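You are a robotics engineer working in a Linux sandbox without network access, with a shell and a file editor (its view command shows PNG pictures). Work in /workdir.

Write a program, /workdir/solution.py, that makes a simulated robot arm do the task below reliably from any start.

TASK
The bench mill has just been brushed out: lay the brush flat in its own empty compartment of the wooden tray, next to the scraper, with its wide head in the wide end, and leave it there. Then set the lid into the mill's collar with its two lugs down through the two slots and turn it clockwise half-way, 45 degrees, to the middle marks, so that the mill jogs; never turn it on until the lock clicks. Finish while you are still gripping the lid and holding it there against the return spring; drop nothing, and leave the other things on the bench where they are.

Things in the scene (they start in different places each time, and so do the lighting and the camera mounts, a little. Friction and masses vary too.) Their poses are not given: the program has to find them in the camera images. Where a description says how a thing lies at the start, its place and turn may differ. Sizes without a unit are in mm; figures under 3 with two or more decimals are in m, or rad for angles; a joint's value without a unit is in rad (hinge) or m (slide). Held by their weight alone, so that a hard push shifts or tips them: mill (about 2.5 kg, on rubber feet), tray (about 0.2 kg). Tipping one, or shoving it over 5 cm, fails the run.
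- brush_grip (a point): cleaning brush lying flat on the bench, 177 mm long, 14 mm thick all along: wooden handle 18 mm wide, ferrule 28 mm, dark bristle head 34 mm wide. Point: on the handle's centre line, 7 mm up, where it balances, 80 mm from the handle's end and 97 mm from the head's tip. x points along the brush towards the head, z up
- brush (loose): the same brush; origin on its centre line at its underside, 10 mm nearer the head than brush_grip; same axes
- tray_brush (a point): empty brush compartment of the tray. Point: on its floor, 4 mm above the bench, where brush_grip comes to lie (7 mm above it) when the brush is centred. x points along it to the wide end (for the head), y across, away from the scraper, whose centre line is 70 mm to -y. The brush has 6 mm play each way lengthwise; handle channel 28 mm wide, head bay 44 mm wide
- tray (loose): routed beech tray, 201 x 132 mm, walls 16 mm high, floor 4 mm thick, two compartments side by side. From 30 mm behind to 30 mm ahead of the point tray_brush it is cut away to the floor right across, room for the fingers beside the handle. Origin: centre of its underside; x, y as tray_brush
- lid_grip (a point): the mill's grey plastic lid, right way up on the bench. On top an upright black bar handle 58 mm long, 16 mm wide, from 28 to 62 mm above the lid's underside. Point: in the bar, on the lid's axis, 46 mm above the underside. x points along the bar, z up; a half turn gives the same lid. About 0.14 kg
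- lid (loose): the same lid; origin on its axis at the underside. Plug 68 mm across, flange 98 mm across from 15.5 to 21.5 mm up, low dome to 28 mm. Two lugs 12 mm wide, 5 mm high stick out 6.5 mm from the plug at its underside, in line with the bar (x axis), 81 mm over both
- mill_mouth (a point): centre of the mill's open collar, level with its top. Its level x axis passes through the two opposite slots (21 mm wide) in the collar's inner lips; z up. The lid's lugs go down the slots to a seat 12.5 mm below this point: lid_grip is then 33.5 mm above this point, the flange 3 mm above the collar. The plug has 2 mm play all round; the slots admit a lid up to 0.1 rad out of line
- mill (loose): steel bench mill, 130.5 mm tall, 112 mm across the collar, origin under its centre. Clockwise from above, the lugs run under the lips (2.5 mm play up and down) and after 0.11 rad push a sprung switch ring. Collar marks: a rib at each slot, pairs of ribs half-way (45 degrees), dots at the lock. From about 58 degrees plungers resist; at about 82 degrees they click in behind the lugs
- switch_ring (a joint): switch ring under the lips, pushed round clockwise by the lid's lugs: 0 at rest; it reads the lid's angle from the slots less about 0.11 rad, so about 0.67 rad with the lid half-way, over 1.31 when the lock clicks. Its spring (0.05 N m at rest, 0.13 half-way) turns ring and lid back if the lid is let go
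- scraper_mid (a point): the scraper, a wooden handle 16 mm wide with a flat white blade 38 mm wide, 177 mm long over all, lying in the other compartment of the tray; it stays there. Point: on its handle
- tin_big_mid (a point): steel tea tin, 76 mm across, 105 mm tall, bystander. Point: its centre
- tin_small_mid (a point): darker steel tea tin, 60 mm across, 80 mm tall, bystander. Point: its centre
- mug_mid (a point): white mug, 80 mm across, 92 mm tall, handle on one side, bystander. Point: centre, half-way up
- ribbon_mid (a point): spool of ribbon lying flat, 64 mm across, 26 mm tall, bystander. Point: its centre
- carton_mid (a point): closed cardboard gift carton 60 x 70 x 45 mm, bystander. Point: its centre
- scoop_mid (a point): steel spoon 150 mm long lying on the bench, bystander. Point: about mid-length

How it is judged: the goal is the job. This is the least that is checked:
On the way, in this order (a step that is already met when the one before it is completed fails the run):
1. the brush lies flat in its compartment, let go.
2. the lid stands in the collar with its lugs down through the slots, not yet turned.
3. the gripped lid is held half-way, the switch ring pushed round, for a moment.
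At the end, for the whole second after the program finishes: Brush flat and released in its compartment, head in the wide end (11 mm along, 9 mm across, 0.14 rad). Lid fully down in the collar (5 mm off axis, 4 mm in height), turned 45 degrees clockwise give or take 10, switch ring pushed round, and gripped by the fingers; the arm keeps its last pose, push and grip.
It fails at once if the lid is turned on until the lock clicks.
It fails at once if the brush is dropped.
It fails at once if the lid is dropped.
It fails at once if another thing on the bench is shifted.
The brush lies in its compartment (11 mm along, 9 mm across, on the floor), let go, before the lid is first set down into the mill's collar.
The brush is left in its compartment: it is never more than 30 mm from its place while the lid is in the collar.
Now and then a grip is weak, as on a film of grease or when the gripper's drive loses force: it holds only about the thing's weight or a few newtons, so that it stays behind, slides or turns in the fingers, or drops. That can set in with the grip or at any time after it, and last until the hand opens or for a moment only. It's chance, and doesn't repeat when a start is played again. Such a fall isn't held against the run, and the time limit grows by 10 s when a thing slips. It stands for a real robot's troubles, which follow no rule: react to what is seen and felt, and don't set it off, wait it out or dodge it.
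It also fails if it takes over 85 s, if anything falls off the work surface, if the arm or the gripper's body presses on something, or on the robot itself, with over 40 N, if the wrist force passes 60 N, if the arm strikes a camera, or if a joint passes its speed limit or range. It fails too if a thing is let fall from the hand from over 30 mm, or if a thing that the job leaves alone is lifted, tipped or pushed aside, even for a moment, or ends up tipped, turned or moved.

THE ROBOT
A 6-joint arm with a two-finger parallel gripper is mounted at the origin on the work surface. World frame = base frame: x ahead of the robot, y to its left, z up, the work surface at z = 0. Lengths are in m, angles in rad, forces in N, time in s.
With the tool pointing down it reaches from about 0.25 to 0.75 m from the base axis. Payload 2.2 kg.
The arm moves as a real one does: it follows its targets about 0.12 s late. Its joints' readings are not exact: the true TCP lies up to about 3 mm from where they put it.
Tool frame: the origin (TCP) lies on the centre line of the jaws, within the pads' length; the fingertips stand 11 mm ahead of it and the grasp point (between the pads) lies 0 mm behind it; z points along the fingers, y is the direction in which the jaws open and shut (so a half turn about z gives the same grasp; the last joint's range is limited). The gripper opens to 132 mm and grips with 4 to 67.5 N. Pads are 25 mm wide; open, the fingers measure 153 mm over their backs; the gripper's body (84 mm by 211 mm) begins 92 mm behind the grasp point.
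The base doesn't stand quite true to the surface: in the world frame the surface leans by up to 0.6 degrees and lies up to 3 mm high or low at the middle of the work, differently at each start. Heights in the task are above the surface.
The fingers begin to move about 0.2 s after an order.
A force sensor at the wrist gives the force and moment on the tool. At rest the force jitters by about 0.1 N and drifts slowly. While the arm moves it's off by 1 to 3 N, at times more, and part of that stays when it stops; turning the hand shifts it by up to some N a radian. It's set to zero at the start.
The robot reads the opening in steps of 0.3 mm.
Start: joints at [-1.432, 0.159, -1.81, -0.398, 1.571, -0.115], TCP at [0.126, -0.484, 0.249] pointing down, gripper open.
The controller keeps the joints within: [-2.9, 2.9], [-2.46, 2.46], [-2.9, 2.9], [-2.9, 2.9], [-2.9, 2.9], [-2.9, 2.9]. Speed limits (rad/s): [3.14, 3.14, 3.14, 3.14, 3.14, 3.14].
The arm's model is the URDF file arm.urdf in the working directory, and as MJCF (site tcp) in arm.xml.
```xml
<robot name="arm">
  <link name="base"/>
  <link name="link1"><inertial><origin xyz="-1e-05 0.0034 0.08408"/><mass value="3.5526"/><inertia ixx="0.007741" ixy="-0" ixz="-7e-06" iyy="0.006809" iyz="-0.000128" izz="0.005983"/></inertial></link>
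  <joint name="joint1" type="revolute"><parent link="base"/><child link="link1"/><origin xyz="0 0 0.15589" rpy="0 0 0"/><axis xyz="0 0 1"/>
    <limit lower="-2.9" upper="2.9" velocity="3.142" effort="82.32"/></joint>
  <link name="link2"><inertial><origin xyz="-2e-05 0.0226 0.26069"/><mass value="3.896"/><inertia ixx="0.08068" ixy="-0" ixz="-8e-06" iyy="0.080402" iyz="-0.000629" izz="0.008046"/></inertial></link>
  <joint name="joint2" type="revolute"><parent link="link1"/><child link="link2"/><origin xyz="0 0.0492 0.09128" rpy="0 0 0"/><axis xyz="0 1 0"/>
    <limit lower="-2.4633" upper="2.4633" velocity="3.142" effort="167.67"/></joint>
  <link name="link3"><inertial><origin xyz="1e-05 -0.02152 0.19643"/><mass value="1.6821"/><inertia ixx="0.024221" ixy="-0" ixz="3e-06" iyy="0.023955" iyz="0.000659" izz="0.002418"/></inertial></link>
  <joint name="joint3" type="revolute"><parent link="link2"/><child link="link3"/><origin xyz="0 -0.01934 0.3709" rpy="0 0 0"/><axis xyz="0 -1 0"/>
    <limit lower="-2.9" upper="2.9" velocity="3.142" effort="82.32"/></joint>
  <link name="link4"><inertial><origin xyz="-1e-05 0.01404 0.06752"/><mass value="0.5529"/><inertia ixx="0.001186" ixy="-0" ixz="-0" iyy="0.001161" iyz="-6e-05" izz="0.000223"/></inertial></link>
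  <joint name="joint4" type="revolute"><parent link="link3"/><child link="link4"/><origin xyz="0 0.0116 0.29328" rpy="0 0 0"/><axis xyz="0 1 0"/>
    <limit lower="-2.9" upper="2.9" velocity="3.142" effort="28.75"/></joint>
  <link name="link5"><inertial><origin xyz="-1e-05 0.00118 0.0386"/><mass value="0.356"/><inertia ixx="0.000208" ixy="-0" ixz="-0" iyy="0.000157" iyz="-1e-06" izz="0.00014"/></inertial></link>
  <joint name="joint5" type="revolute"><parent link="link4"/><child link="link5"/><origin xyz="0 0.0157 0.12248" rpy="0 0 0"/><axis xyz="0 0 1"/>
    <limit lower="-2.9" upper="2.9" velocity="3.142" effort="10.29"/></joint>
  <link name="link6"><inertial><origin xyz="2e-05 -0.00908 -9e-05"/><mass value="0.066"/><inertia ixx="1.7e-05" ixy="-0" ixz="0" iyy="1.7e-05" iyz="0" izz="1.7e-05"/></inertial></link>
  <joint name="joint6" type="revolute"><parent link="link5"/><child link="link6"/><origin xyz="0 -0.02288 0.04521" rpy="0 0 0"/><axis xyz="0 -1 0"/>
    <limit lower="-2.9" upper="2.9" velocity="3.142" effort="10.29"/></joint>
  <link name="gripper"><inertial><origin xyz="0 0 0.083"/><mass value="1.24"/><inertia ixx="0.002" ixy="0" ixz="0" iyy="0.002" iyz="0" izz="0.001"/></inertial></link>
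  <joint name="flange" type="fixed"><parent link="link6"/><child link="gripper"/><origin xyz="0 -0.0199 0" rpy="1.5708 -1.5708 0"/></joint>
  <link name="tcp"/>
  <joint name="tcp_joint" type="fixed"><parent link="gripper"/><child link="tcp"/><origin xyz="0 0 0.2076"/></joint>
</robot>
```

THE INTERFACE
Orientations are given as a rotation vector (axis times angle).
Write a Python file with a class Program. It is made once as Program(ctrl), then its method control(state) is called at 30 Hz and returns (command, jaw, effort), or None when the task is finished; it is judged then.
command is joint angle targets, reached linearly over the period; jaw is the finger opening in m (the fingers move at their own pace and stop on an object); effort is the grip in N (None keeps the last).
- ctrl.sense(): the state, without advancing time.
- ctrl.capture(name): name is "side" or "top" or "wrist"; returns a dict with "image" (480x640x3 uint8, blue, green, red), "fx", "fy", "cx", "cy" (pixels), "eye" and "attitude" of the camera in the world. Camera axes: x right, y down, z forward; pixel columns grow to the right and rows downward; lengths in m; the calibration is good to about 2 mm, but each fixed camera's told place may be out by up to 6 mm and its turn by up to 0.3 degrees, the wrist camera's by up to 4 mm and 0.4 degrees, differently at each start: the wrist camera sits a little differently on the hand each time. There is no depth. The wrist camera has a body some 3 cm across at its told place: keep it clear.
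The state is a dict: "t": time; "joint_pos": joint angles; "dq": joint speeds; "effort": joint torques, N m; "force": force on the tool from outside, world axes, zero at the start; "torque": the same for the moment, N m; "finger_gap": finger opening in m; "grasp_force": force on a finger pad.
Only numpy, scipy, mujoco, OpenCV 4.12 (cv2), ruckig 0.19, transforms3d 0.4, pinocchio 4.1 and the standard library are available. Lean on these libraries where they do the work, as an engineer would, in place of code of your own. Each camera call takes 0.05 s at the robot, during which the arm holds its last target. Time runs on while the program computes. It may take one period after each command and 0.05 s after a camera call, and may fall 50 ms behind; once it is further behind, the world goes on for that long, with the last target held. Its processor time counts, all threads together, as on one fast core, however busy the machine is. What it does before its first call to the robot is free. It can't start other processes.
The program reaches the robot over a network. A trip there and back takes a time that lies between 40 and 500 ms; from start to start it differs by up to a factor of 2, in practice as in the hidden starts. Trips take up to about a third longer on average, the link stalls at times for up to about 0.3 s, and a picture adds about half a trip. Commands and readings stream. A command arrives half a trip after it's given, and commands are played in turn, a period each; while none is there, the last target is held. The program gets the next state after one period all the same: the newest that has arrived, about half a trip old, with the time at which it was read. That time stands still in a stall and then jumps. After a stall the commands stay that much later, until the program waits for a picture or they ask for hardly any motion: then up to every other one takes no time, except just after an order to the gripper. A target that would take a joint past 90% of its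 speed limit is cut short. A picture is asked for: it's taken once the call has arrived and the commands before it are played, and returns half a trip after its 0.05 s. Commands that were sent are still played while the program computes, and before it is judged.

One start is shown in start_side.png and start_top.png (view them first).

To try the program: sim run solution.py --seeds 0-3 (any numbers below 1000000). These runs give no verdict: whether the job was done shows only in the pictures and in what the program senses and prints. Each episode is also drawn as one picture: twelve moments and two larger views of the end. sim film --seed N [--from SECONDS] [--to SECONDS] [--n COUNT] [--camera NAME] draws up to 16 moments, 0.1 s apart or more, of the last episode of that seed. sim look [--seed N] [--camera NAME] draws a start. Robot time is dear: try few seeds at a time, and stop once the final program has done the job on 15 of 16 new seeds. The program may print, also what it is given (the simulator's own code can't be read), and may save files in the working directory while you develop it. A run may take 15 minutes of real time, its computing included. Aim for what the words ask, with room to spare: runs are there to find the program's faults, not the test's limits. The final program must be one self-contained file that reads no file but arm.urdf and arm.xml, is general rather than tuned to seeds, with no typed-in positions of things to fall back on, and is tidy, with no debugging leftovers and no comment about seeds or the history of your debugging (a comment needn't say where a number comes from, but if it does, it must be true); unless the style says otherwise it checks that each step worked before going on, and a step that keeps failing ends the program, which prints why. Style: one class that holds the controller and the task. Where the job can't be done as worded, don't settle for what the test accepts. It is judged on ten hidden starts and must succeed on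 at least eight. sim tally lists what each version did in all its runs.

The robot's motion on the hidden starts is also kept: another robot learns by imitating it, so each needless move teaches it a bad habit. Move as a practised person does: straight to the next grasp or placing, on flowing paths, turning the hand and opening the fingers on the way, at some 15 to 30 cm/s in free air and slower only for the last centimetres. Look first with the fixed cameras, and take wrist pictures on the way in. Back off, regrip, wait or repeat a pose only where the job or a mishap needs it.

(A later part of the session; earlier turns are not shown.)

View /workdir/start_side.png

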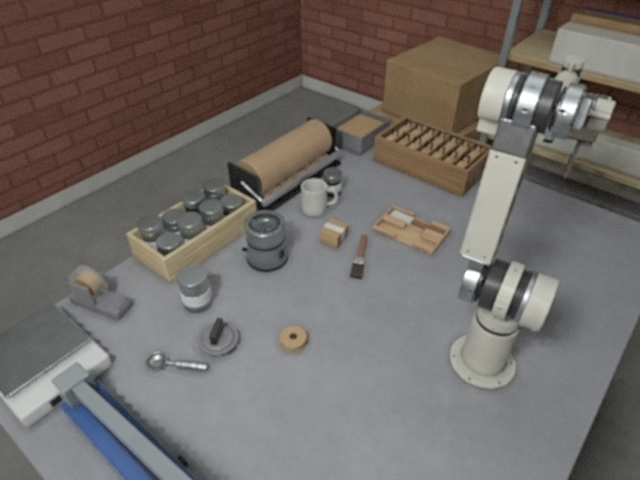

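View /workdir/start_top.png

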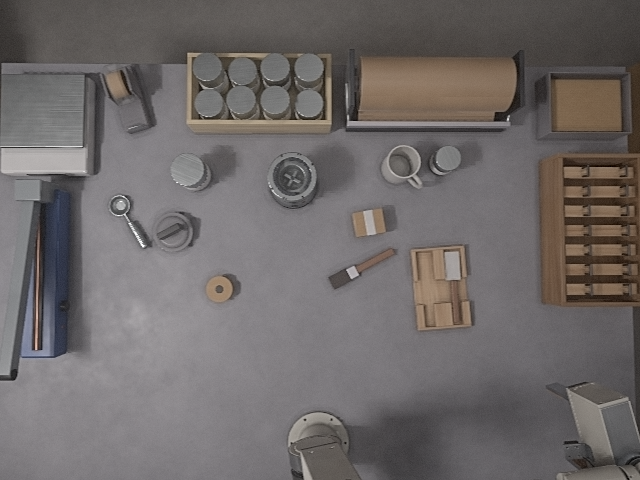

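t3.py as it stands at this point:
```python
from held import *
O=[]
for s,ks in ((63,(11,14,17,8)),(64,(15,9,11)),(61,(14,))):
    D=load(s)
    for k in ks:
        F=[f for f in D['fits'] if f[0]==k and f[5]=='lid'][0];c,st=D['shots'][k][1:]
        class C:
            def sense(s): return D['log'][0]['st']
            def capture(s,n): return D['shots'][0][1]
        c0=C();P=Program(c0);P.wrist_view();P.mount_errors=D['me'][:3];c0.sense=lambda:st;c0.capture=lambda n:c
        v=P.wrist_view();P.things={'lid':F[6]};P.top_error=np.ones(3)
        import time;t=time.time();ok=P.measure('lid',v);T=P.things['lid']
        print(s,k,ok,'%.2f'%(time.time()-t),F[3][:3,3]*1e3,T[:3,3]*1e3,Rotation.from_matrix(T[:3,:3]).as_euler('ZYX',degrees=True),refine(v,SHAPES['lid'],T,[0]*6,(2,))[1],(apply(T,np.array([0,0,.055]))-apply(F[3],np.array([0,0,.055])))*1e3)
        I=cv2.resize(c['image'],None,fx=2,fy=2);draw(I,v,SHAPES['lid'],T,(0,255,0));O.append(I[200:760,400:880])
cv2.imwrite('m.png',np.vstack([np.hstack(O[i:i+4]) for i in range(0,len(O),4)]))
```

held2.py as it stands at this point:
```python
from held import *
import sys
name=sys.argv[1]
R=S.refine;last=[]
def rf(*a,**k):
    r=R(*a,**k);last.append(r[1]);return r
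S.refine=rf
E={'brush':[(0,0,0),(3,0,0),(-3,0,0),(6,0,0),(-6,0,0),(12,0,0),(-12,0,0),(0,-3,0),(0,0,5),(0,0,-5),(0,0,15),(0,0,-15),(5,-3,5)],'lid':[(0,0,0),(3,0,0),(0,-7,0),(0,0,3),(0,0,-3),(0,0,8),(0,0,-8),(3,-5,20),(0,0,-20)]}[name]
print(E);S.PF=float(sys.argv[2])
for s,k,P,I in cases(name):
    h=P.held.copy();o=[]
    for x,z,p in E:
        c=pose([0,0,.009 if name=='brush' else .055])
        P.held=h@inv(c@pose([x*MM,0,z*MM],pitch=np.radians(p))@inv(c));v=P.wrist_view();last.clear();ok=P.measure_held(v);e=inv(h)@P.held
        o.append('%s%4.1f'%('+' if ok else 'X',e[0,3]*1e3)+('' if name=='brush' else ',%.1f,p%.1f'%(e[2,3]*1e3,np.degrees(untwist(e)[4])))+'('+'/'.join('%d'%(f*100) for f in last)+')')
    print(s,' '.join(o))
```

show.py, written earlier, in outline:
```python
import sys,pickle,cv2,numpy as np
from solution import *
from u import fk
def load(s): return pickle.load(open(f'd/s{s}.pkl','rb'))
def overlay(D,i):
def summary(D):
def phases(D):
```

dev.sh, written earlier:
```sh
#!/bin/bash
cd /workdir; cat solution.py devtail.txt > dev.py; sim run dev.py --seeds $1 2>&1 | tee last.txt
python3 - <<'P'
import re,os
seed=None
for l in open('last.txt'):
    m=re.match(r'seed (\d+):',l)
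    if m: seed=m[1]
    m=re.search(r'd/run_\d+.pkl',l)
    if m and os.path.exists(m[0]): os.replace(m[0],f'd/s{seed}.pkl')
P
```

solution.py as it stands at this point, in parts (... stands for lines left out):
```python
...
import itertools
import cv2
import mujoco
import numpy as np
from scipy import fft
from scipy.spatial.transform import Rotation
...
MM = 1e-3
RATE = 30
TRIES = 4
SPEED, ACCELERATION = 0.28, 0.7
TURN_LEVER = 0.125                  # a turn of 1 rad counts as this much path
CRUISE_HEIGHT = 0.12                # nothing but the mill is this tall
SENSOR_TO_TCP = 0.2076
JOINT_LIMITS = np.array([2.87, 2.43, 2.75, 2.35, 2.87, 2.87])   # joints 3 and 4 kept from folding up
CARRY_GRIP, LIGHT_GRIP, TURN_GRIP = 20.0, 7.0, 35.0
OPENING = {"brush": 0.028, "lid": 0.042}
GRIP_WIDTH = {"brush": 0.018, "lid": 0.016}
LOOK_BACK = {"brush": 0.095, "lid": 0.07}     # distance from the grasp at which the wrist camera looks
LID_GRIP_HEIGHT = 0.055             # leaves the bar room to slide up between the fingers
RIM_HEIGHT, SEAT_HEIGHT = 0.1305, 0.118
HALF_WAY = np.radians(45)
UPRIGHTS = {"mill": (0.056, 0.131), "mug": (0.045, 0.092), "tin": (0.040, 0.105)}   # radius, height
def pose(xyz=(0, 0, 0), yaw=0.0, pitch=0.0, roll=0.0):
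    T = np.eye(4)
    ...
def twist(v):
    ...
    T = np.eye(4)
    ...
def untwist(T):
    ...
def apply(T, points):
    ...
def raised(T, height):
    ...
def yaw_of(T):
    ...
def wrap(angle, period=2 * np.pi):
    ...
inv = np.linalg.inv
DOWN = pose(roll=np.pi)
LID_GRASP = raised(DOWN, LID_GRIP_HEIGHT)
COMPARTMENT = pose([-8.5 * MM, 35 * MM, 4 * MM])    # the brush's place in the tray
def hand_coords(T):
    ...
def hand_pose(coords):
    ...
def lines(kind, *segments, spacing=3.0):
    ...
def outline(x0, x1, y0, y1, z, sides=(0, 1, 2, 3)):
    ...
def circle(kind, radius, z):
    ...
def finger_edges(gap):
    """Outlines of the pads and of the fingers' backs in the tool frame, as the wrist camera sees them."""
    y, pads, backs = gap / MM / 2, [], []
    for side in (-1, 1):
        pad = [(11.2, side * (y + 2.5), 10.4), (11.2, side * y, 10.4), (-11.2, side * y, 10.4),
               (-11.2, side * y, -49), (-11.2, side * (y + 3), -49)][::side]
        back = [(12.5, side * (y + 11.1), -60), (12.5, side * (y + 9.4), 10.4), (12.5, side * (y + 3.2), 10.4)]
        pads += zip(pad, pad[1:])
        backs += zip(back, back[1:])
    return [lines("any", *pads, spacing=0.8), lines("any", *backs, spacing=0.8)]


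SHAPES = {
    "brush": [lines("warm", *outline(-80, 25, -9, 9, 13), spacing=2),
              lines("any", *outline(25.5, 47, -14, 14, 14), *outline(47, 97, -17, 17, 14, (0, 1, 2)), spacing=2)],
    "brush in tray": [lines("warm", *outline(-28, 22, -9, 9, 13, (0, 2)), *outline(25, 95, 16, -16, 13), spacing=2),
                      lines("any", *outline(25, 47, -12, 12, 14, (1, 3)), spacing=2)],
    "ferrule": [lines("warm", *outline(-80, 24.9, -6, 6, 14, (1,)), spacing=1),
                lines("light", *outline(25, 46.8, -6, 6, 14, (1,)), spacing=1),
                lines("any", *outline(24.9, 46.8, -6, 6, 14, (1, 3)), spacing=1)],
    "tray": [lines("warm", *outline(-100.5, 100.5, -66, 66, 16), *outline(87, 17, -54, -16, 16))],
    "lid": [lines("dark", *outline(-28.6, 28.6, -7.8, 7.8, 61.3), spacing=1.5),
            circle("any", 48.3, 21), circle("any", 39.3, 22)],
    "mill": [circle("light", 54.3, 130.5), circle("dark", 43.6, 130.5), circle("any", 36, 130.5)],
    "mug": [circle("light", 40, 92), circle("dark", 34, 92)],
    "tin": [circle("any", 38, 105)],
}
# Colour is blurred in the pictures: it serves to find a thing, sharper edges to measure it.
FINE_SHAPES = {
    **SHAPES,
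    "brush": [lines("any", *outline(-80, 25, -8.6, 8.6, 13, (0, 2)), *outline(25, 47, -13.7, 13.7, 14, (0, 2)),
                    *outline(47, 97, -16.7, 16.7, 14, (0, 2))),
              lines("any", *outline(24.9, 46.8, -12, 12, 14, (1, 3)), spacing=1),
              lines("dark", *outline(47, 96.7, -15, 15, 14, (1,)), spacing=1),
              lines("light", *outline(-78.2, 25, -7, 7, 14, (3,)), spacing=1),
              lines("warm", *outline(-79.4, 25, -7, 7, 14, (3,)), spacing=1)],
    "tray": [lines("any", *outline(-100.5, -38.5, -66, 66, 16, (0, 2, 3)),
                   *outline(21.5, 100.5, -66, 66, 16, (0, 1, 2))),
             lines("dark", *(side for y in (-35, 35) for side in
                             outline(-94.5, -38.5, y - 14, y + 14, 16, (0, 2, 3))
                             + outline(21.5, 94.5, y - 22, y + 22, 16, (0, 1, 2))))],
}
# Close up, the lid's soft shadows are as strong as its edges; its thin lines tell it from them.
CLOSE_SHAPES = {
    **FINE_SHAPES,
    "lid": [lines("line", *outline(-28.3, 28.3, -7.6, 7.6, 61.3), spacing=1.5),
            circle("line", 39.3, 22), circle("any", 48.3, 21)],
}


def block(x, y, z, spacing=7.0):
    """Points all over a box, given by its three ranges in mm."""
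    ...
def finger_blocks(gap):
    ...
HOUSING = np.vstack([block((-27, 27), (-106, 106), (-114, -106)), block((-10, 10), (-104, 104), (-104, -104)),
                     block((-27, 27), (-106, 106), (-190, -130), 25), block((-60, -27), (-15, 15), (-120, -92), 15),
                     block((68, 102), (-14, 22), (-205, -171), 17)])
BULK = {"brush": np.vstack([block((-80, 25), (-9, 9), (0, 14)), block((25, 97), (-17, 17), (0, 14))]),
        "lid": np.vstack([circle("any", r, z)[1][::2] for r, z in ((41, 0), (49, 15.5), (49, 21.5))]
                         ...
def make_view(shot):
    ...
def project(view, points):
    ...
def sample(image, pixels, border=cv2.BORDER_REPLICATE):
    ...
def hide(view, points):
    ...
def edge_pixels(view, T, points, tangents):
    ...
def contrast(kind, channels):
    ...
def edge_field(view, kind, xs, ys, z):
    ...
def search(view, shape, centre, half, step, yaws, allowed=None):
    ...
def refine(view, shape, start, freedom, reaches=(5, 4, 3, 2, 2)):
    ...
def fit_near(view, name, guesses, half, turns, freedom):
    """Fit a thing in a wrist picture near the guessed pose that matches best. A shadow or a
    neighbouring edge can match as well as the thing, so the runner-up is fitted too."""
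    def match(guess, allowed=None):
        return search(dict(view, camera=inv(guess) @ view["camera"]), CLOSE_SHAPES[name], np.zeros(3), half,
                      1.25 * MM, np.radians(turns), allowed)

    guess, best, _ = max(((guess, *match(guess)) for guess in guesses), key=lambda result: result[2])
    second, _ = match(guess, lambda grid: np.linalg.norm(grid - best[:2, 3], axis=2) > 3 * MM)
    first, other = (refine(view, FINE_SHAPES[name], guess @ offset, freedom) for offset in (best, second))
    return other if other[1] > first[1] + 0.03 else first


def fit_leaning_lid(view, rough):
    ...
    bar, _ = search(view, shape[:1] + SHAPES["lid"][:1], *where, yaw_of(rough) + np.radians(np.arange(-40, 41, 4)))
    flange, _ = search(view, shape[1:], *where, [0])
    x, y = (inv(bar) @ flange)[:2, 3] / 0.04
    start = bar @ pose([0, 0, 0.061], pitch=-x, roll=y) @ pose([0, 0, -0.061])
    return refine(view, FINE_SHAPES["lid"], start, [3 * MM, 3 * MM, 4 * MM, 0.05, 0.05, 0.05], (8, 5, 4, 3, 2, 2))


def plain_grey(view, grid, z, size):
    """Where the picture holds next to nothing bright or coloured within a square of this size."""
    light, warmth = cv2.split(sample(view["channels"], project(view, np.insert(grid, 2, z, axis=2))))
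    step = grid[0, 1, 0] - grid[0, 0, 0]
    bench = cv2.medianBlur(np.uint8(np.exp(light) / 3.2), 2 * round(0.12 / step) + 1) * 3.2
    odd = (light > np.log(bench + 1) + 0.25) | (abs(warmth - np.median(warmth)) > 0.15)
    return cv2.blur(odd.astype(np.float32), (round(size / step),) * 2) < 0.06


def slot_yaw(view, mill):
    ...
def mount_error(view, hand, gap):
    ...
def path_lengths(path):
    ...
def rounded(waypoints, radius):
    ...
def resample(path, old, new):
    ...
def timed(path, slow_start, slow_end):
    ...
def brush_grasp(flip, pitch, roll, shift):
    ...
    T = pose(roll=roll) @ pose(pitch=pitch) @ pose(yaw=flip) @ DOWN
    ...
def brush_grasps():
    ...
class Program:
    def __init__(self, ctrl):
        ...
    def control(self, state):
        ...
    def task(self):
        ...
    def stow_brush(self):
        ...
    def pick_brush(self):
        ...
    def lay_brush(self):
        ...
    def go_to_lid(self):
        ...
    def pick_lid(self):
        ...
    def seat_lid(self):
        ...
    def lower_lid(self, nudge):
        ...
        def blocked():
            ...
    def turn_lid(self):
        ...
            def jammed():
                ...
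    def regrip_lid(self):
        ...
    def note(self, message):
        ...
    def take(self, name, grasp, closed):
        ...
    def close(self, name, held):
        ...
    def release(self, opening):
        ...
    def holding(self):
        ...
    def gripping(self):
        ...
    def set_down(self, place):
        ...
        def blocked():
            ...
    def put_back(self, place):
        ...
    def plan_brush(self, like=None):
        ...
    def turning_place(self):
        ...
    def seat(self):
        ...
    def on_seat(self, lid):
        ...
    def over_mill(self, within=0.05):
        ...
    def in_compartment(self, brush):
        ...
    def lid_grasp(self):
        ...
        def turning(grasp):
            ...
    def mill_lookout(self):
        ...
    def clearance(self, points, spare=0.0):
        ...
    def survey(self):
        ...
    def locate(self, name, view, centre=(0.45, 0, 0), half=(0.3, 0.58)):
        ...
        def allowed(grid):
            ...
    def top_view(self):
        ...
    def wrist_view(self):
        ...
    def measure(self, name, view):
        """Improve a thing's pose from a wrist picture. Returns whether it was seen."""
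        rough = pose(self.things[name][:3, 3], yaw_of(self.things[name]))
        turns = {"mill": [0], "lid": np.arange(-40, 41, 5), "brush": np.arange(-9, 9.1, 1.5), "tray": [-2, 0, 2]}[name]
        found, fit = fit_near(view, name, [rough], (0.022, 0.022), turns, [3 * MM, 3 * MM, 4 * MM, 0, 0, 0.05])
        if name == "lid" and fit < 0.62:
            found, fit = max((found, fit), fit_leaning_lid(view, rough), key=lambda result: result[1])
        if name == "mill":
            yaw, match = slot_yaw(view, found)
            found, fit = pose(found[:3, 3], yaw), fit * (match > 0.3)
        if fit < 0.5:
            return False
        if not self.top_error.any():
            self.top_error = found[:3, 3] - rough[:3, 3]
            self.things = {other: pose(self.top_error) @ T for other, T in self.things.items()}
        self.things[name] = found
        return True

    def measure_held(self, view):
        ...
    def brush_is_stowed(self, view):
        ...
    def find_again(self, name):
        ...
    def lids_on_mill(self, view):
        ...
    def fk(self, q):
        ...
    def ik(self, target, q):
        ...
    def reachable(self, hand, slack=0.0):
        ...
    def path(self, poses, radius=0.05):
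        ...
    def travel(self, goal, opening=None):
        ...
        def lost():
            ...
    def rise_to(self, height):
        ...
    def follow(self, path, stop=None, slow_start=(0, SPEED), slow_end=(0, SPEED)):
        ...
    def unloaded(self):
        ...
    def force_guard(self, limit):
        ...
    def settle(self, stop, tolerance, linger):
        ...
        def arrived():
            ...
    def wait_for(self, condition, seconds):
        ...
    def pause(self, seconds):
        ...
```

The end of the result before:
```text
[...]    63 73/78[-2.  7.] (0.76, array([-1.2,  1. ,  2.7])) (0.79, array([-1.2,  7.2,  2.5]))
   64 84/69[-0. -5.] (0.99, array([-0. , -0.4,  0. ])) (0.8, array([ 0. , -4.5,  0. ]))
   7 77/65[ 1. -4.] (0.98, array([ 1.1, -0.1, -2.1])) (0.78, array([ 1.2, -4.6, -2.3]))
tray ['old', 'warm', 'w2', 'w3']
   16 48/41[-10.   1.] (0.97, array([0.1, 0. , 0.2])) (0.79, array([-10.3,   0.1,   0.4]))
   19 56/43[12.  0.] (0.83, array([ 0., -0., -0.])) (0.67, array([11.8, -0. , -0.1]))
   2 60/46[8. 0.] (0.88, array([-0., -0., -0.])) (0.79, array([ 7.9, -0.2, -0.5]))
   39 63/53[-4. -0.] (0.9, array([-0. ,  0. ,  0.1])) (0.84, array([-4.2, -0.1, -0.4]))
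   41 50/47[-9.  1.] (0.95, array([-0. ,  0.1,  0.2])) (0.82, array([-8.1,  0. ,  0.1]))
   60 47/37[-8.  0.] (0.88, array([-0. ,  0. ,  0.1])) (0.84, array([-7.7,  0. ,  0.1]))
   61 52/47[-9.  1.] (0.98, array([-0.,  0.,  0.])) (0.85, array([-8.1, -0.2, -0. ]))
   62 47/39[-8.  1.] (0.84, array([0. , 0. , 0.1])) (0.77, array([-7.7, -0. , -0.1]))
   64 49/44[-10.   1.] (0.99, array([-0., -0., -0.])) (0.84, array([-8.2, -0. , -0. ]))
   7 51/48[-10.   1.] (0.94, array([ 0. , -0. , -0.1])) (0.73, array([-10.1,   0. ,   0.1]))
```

```bash
cd /workdir && python3 - <<'P'
s=open('solution.py').read()
def rep(a,b):
    global s
    assert s.count(a)==1,a
    s=s.replace(a,b)
a=s.index("    guess, best, _ = max(((guess");b=s.index("def plain_grey")
s=s[:a]+'''    guess, best = max(((guess, match(guess)) for guess in guesses), key=lambda result: result[1][1])
    second = match(guess, lambda grid: np.linalg.norm(grid - best[0][:2, 3], axis=2) > 3 * MM)
    fits = [(*refine(view, FINE_SHAPES[name], guess @ offset, freedom), score) for offset, score in (best, second)]
    return max(fits, key=lambda result: result[1] + result[2])[:2]


def fit_leaning_lid(view, rough):
    """Fits for a lid that has fallen onto something: it leans by as much as its bar is off its flange."""
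    shape, where = CLOSE_SHAPES["lid"], (rough[:3, 3], (0.03, 0.03), 1.25 * MM)
    flange, _ = search(view, shape[1:], *where, [0])
    for bar_shape in (shape[:1], shape[:1] + SHAPES["lid"][:1]):
        bar, _ = search(view, bar_shape, *where, yaw_of(rough) + np.radians(np.arange(-40, 41, 4)))
        x, y = (inv(bar) @ flange)[:2, 3] / 0.04
        start = bar @ pose([0, 0, 0.061], pitch=-x, roll=y) @ pose([0, 0, -0.061])
        yield refine(view, FINE_SHAPES["lid"], start, [3 * MM, 3 * MM, 4 * MM, 0.05, 0.05, 0.05], (8, 5, 4, 3, 2, 2))


'''+s[b:]
rep("max((found, fit), fit_leaning_lid(view, rough),","max((found, fit), *fit_leaning_lid(view, rough),")
rep('''    **FINE_SHAPES,
    "lid"''','''    **FINE_SHAPES,
    "brush": FINE_SHAPES["brush"] + SHAPES["ferrule"][:2],
    "lid"''')
open('solution.py','w').write(s)
t=open('devtail.txt').read().replace("next(k for k, v in [*SHAPES.items(), *FINE_SHAPES.items(), *CLOSE_SHAPES.items()] if v is shape)","next((k for k, v in [*SHAPES.items(), *FINE_SHAPES.items(), *CLOSE_SHAPES.items()] if v is shape), '?')");open('devtail.txt','w').write(t)
P
python3 t3.py; python3 held2.py lid 0 | cut -c1-110; mkdir -p keep; cp d/s63.pkl d/s64.pkl keep/
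./dev.sh 63 "('lower_lid',11,7),"; ./dev.sh 64 "('bias',3,3),";python3 rep.py 63 64
```

```text
63 11 True 0.23 [538.3 112.3 131.9] [532.3 127.8 129.6] [167.8  -8.3 -12.9] 0.9068825910931174 [-1.1  1.8 -4.3]
63 14 True 0.23 [536.5 108.2 134.1] [532.8 109.4 129. ] [166.5  -9.5   3.9] 0.8687258687258688 [ 6.   2.8 -6. ]
63 17 True 0.22 [519.2 101.3 134. ] [508.4 105.  134.6] [165.  -17.4   4.2] 0.9033613445378151 [ 6.1  3.3 -2.1]
63 8 True 0.11 [391.8 240.2   4.3] [391.8 240.2   4.3] [167.6  -0.    0. ] 0.8622047244094488 [0. 0. 0.]
64 15 True 0.11 [427.5 266.6  -3.9] [419.3 267.7  -5.9] [125.9   0.    0. ] 0.8223938223938224 [-8.2  1.1 -2. ]
64 9 True 0.12 [420.7 271.9  -6.1] [419.7 273.1  -2.6] [125.9  -0.    0. ] 0.7735849056603774 [-1.   1.2  3.6]
64 11 True 0.12 [417.1 269.5  -6.4] [417.1 269.5  -6.4] [126.   0.   0.] 0.7916666666666666 [0. 0. 0.]
61 14 True 0.13 [517.6 291.4  -2.8] [517.7 291.4  -3.1] [135.5   0.    0. ] 0.8431372549019608 [ 0.1  0.  -0.2]
[(0, 0, 0), (3, 0, 0), (0, -7, 0), (0, 0, 3), (0, 0, -3), (0, 0, 8), (0, 0, -8), (3, -5, 20), (0, 0, -20)]
16 + 0.4,1.4,p0.2(86/83) + 0.5,1.4,p0.2(83/53) + 0.5,1.3,p0.2(83/56) + 1.2,0.5,p-1.5(78/58) +-0.1,2.2,p1.7(78/
19 + 1.9,3.7,p-0.6(76/54) + 0.3,1.4,p0.1(73/37) + 1.9,3.7,p-0.6(74/36) + 3.2,0.5,p-4.0(65/54) + 0.9,2.7,p1.2(7
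2 +-1.0,-0.4,p0.8(88/32) +-1.0,-0.7,p0.8(86/57) +-1.0,-0.6,p0.7(84/60) + 0.9,-1.8,p-3.2(78/61) +-1.1,-0.5,p0.9
39 +-1.2,-1.6,p0.8(67/30) + 0.0,-0.9,p-0.0(68/57) + 0.1,-0.6,p-0.1(72/54) + 0.2,-11.0,p-2.7(55/38) +-0.7,0.0,p
41 +-0.2,-1.4,p0.3(68/54) +-0.2,-1.4,p0.3(66/45) +-0.1,-1.3,p0.3(67/71) + 0.9,0.8,p-2.1(70/65) +-0.5,-1.6,p0.6
60 + 0.6,-0.8,p-0.5(79/70) +-0.5,-1.7,p0.2(78/30) +-0.4,-1.6,p0.1(79/32) + 0.9,-1.3,p-1.3(77/34) +-0.4,-0.2,p1
61 +-0.3,0.3,p0.9(73/53) +-0.2,0.4,p0.9(72/65) +-0.1,0.5,p0.8(70/75) + 0.8,1.3,p-1.9(75/67) +-0.4,0.3,p1.1(74/
62 + 1.5,0.9,p-0.5(81/79) + 1.5,0.9,p-0.5(81/80) + 1.5,0.9,p-0.5(81/60) + 1.9,1.3,p-1.3(80/61) + 0.7,0.5,p1.3(
63 +-0.7,-2.1,p0.3(78/52) +-0.7,-2.0,p0.3(78/49) +-0.7,-2.0,p0.3(78/23) + 0.2,-3.2,p-2.0(62/63) +-1.2,-1.9,p0.
63 X 0.0,0.0,p0.0(38/32) X-3.0,0.0,p0.0(35/23) X 0.0,7.0,p0.0(48/32) X 2.9,0.1,p-3.0(41/28) X-2.9,0.1,p3.0(42/
63 X 0.0,0.0,p0.0(26/34) X-3.0,0.0,p0.0(28/26) X 0.0,7.0,p0.0(27/27) X 2.9,0.1,p-3.0(31/33) X-2.9,0.1,p3.0(24/
64 + 0.4,2.1,p0.6(81/30) + 0.4,2.2,p0.6(82/36) + 0.3,1.9,p0.6(84/27) + 1.8,1.1,p-2.7(74/70) +-0.5,2.0,p2.4(85/
64 X 0.0,0.0,p0.0(38/27) X-3.0,0.0,p0.0(37/32) X 0.0,7.0,p0.0(34/28) X 2.9,0.1,p-3.0(38/31) X-2.9,0.1,p3.0(36/
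64 + 2.3,5.1,p-0.3(79/33) + 2.3,5.1,p-0.3(82/79) + 2.3,4.2,p-0.5(81/58) + 3.0,5.5,p-1.7(74/79) + 1.4,4.9,p1.7(
64 X 0.0,0.0,p0.0(43/37) X-3.0,0.0,p0.0(46/34) X 0.0,7.0,p0.0(44/31) X 2.9,0.1,p-3.0(51/25) X-2.9,0.1,p3.0(42/
7 + 0.0,2.3,p0.7(77/78) +-0.3,1.9,p1.4(73/75) +-0.1,2.1,p0.7(75/53) + 0.3,2.6,p-1.4(78/55) +-0.5,2.0,p1.9(74/4
seed 63: ran (29.07 s, 0.67 s of it while the program computed)
  peaks (forces smoothed over 0.04 s; joint_speed as a share of its limit): {'wrist_N': 23.92, 'joint_speed': 0.44}
  printed:
    21.1 s: lost the lid over the collar
    27.5 s: holding the lid half-way against 0.05 N m
    d/run_4577692.pkl
seed 63 drawn, picture: /workdir/pics/film_24_63.png
1 run
seed 64: ran (34.36 s, 0.62 s of it while the program computed)
  peaks (forces smoothed over 0.04 s; joint_speed as a share of its limit): {'wrist_N': 19.4, 'joint_speed': 0.4}
  printed:
    22.2 s: the lid did not go down to the seat
    26.2 s: the lid did not go down to the seat
    32.8 s: holding the lid half-way against 0.25 N m
    d/run_4743590.pkl
seed 64 drawn, picture: /workdir/pics/film_25_64.png
1 run
== seed 63 mount [array([-0.4, -3. ,  0.5]), array([-0.2, -2.9,  0.2]), array([-0.3, -2.9,  1.1]), array([ 0. , -2.8, -0. ]), array([ 0. , -2.8, -0.3])] top [4.7 9.  1.6] [(527, 'lost the lid over the collar')]
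    brush2 z1.6 f0.92 | brush2 z1.5 f0.67 | brush3 z-0.4 f0.90 x0.9 y-0.0 | tray3 z1.7 f0.92 | tray3 z1.7 f0.87 | tray4 z1.7 f0.91 | lid5 z3.8 f0.83 | lid5 z4.3 f0.83 | lid6 z-2.3 f0.78 x-2.0 y0.1 | lid6 z-1.9 f0.25 x-14.1 y-0.1 | mill6 z3.2 f0.82 | mill6 z3.1 f0.83 | lid7 z1.7 f0.23 | lid8 z124.3 f0.56 | lid8 z121.7 f0.58 | lid8 z127.7 f0.85 | lid8 z127.5 f0.87 | stow [0.8] | top [('tray', 0.9), ('mill', 0.85), ('mug', 0.96), ('brush', 0.77), ('lid', 0.66), ('tin', 0.97)]
    pick_brush/travel 3.9s F[-2  1 -2] | pick_brush/take 2.2s F[ 0 -2 -2] | lay_brush/travel 2.8s F[ 0 -4  0] gap17.8-17.8 | lay_brush/set_down 2.3s F[-1  2  3] | go_to_lid/travel 3.6s F[-1 -3 -1] | pick_lid/take 2.7s F[-1 -2  1] | seat_lid/travel 1.7s F[-1  1 -4] | seat_lid/lower_lid 1.7s F[-1  3  6] dev4.4 touch+11.9 | find_again/rise_to 0.6s F[ 0  0 18] | find_again 0.2s F[1 2 3] | go_to_lid/travel 1.1s F[ 0 -1 -1] | pick_lid/take 2.2s F[-1  1  2] | turn_lid 2.0s F[2 1 6] |  0.0s F[0 0 0]
== seed 64 mount [array([ 0.4, -2.2,  1.6]), array([ 0.7, -2.2,  1.4]), array([ 0.6, -2.3,  1.6])] top [-4.5 -5.  -1.5] [(575, 'the lid did not go down to the seat'), (677, 'the lid did not go down to the seat')]
    brush2 z-1.5 f0.98 | brush2 z-1.5 f0.88 | brush3 z0.4 f0.63 x-2.0 y-0.2 | tray3 z-3.9 f1.00 | tray3 z-3.8 f0.84 | tray4 z-3.9 f1.00 | lid5 z-3.8 f0.80 | lid5 z-3.8 f0.51 | lid6 z2.4 f0.84 x0.6 y-0.2 | lid6 z0.7 f0.35 x-12.9 y1.2 | mill6 z-4.1 f0.76 | mill6 z-5.3 f0.70 | lid7 z0.8 f0.85 x-0.9 y0.2 | lid7 z0.3 f0.87 x-0.9 y0.1 | mill7 z-4.0 f0.72 | mill7 z-4.1 f0.29 | lid8 z-0.2 f0.81 x0.3 y-0.1 | lid8 z-6.1 f0.33 x-15.0 y1.4 | mill8 z-5.6 f0.70 | mill8 z-3.9 f0.78 | stow [0.74] | top [('tray', 0.94), ('mill', 0.8), ('mug', 0.85), ('brush', 0.83), ('lid', 0.64), ('tin', 0.67)]
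    pick_brush/travel 4.0s F[ 1 -1 -3] | pick_brush/take 2.1s F[ 1 -2  2] | lay_brush/travel 3.4s F[ 2  0 -3] gap17.8-17.8 | lay_brush/set_down 2.1s F[0 0 3] | go_to_lid/travel 3.8s F[-3  2  0] | pick_lid/take 2.4s F[1 0 3] | seat_lid/travel 2.0s F[ 1  3 -5] | seat_lid/lower_lid 2.1s F[-1  0  3] dev1.2 touch+8.7 | seat_lid/rise_to 0.5s F[-3 -3 12] | seat_lid/travel 1.2s F[  8   5 -22] | seat_lid/lower_lid 2.2s F[-2 -4  3] dev1.5 touch+8.8 | seat_lid/rise_to 0.6s F[ 6 -3 -8] | seat_lid/travel 0.9s F[ 3 -3  0] | seat_lid/lower_lid 2.9s F[-4  0 11] dev1.7 touch+4.7 | turn_lid 2.1s F[ 5 -1 -1] |  0.0s F[0 0 0]
```

View /workdir/pics/film_24_63.png

```bash
cd /workdir && python3 -c "
from show import *
D=load(63);summary(D);trace(D,24.8,28,3)"; python3 show.py 63 >/dev/null
```

View /workdir/m.png

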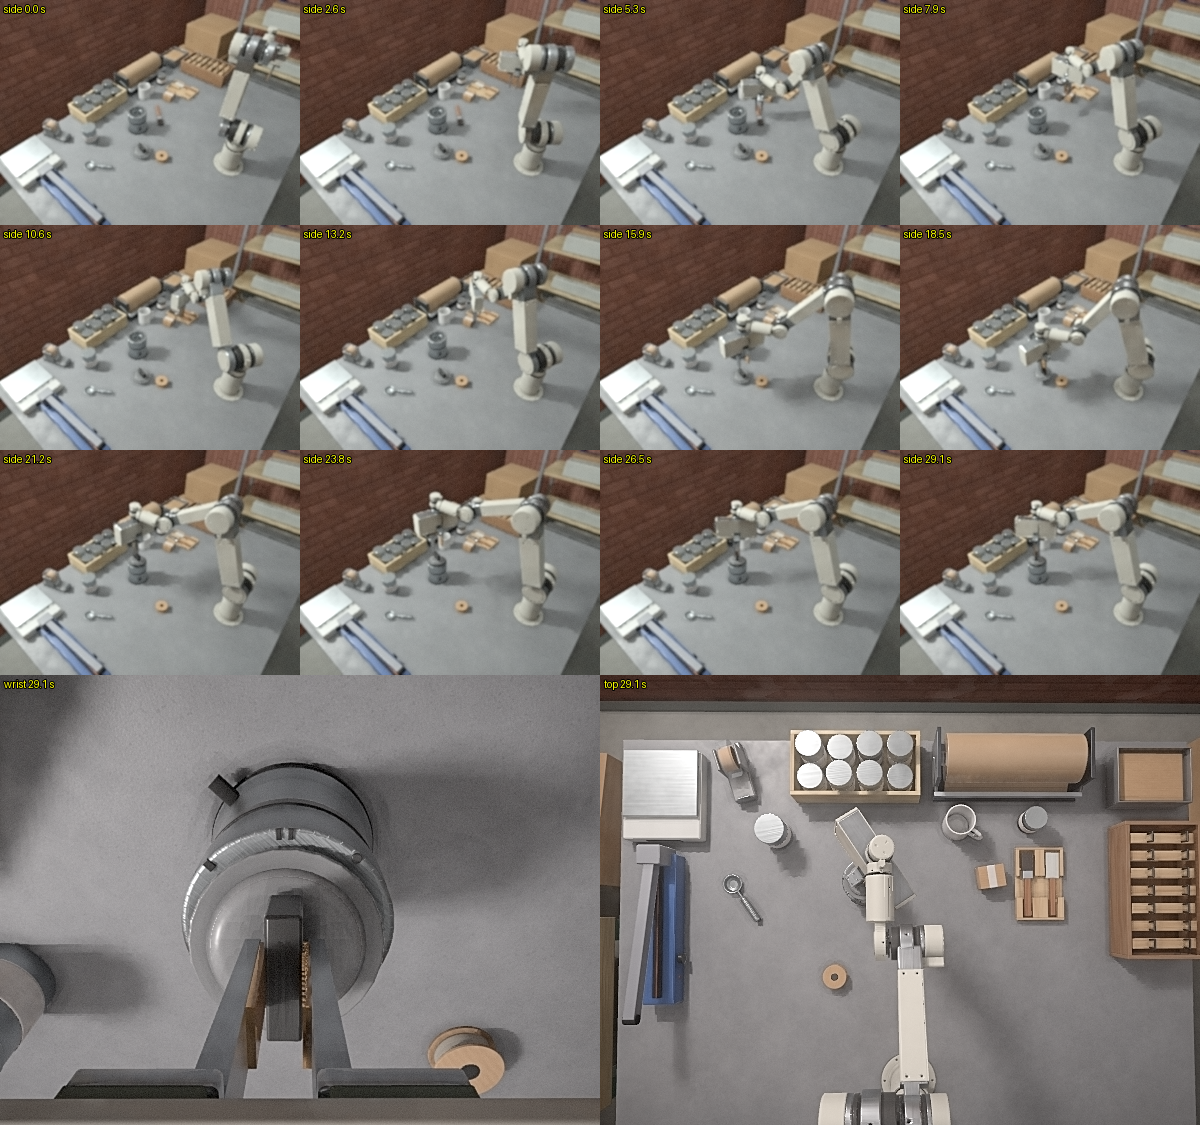

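```text
mount [array([-0.4, -3. ,  0.5]), array([-0.2, -2.9,  0.2]), array([-0.3, -2.9,  1.1]), array([ 0. , -2.8, -0. ]), array([ 0. , -2.8, -0.3])] top [4.7 9.  1.6]
   2 brush [510.4 -55.1   1.6] [136.7   0.   -0. ] fit 0.92
   2 brush [512.9 -52.3   1.5] [138.9   0.    0. ] fit 0.67
   3 brush [ 0.9 -0.  -0.4] [ 0.4 -4.4 -0.4] fit 0.90
   3 tray [ 539.4 -365.9    1.7] [ 0.5  0.  -0. ] fit 0.92
   3 tray [ 531.7 -366.     1.7] [ 0.5  0.  -0. ] fit 0.87
   4 tray [ 541.1 -370.1    1.7] [ 0.4 -0.  -0. ] fit 0.91
   5 lid [391.8 240.1   3.8] [167.7  -0.    0. ] fit 0.83
   5 lid [391.8 240.1   4.3] [167.6  -0.    0. ] fit 0.83
   6 lid [-2.   0.1 -2.3] [0.  1.1 0. ] fit 0.78
   6 lid [-14.1  -0.1  -1.9] [0.  0.6 0. ] fit 0.25
   6 mill [541.2 112.8   3.2] [-10.  -0.  -0.] fit 0.82
   6 mill [541.1 112.8   3.1] [-10.  -0.  -0.] fit 0.83
   7 lid [611.9 307.6   1.7] [14.8  0.  -0. ] fit 0.23
   8 lid [542.7 106.5 124.3] [158.9   0.    0. ] fit 0.56
   8 lid [545.2 105.6 121.7] [158.9  -0.    0. ] fit 0.58
   8 lid [537.3 115.5 127.7] [159.4  -9.5  -6.3] fit 0.85
   8 lid [537.2 115.6 127.5] [159.4  -9.5  -6.3] fit 0.87
24.80 id/take/close/wait_for [543.6 106.7 181.4] [546.1 103.  199.4] -20.7 [-0.5  0.4 -0.5] [-19.2 -12.5  -1. ] 42.1 0.0
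24.93 id/take/close/wait_for [543.6 106.7 181.4] [545.8 103.1 193.3] -20.7 [-0.3 -0.   0.2] [-18.7 -14.9  -1.3] 42.1 0.0
25.02 id/take/close/wait_for [543.6 106.7 181.4] [545.  103.2 187.6] -20.7 [-0.2 -0.2  0.4] [-24.5 -15.   -0.3] 42.1 0.0
25.12 id/take/close/wait_for [543.6 106.7 181.4] [544.1 104.2 183.1] -20.7 [-0.3 -0.1 -0.4] [-20.3 -14.   -0.7] 42.1 0.0
25.23 id/take/close/wait_for [543.6 106.7 181.4] [543.7 105.2 181.5] -20.7 [-0.2 -0.  -0.1] [-18.9 -13.9  -0.6] 42.1 0.0
25.31 id/take/close/wait_for [543.6 106.7 181.4] [543.8 105.8 181.6] -20.6 [-0.1 -0.   0.4] [-18.2 -14.6  -0.9] 42.1 0.0
25.40 id/take/close/wait_for [543.6 106.7 181.4] [543.8 106.4 181.6] -20.6 [-0.   0.3  0.4] [-18.8 -13.7  -0. ] 30.4 0.0
25.52 turn_lid/follow [543.6 106.7 181.8] [543.8 106.7 181.6] -20.6 [-0.1  0.1  0.6] [-27.5 -16.5  -0.3] 16.0 20.0
25.57 turn_lid/follow [543.6 106.7 182.1] [543.8 106.7 181.6] -20.6 [-0.  -0.   0.5] [-28.7 -16.5   0.9] 16.0 20.0
25.73 turn_lid/follow [543.6 106.7 182.1] [543.8 106.7 181.6] -20.6 [-0.1 -0.   0.6] [-28.6 -16.7   0.4] 16.0 20.0
25.82 turn_lid/follow [543.6 106.7 182.1] [543.8 106.8 181.6] -20.6 [0.1 0.1 0.4] [-24.3 -19.1   0. ] 15.7 35.0
25.93 turn_lid/follow [543.6 106.7 182.1] [543.7 106.8 181.6] -21.1 [0.2 0.3 0.4] [-20.6 -19.    0.3] 15.7 35.0
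26.02 turn_lid/follow [543.6 106.7 182.1] [543.8 106.9 181.7] -23.4 [ 0.7  0.6 -0.2] [-13.2 -32.   -2. ] 15.7 35.0
26.11 turn_lid/follow [543.6 106.7 182.1] [543.8 106.9 181.7] -26.5 [1.3 0.1 2.1] [ -6.  -37.4  -2.8] 15.7 35.0
26.23 turn_lid/follow [543.6 106.7 182.1] [543.8 107.  181.8] -31.0 [1.2 0.8 3.1] [  6.6 -35.7  -1.2] 15.7 35.0
26.30 turn_lid/follow [543.6 106.7 182.1] [543.8 107.2 181.8] -34.2 [0.6 2.  4.2] [ 14.6 -42.2  -2.5] 15.7 35.0
26.38 turn_lid/follow [543.6 106.7 182.1] [544.  107.4 181.9] -37.9 [-0.2  1.3  4.1] [ 20.8 -38.7  -2.2] 15.7 35.0
26.52 turn_lid/follow [543.6 106.7 182.1] [544.1 107.4 182.1] -43.9 [0.8 1.6 5.2] [ 21.4 -46.6  -3.4] 15.7 35.0
26.60 rn_lid/settle/wait_for [543.6 106.7 182.1] [544.2 107.4 182.1] -47.6 [0.7 0.6 5.7] [ 20.8 -49.5  -3.3] 15.7 35.0
26.71 rn_lid/settle/wait_for [543.6 106.7 182.1] [544.3 107.4 182.2] -52.1 [1.7 2.3 5.6] [ 18.1 -51.6  -3.9] 15.7 35.0
26.80 rn_lid/settle/wait_for [543.6 106.7 182.1] [544.3 107.4 182.2] -54.6 [1.1 1.3 6.7] [ 17.  -52.9  -3.1] 15.7 35.0
26.89 rn_lid/settle/wait_for [543.6 106.7 182.1] [544.3 107.4 182.2] -55.6 [1.9 0.7 6.5] [ 17.1 -53.3  -2.4] 15.7 35.0
27.02 rn_lid/settle/wait_for [543.6 106.7 182.1] [544.3 107.4 182.2] -55.9 [1.7 1.  6.7] [ 15.2 -49.9  -2.5] 15.7 35.0
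27.12 rn_lid/settle/wait_for [543.6 106.7 182.1] [544.3 107.4 182.2] -56.0 [1.8 1.  6.7] [ 17.8 -54.4  -3.2] 15.7 35.0
27.22 rn_lid/settle/wait_for [543.6 106.7 182.1] [544.3 107.4 182.2] -56.0 [1.8 0.9 6.7] [ 17.2 -55.   -2.8] 15.7 35.0
27.30 rn_lid/settle/wait_for [543.6 106.7 182.1] [544.3 107.4 182.2] -56.0 [1.8 0.9 6.7] [ 17.4 -54.9  -3. ] 15.7 35.0
27.38 rn_lid/settle/wait_for [543.6 106.7 182.1] [544.3 107.4 182.2] -56.0 [1.7 0.9 6.7] [ 17.6 -55.3  -2.9] 15.7 35.0
27.49  [543.6 106.7 182.1] [544.3 107.4 182.2] -56.0 [1.7 1.  6.7] [ 17.7 -55.6  -3.2] 15.7 35.0
```

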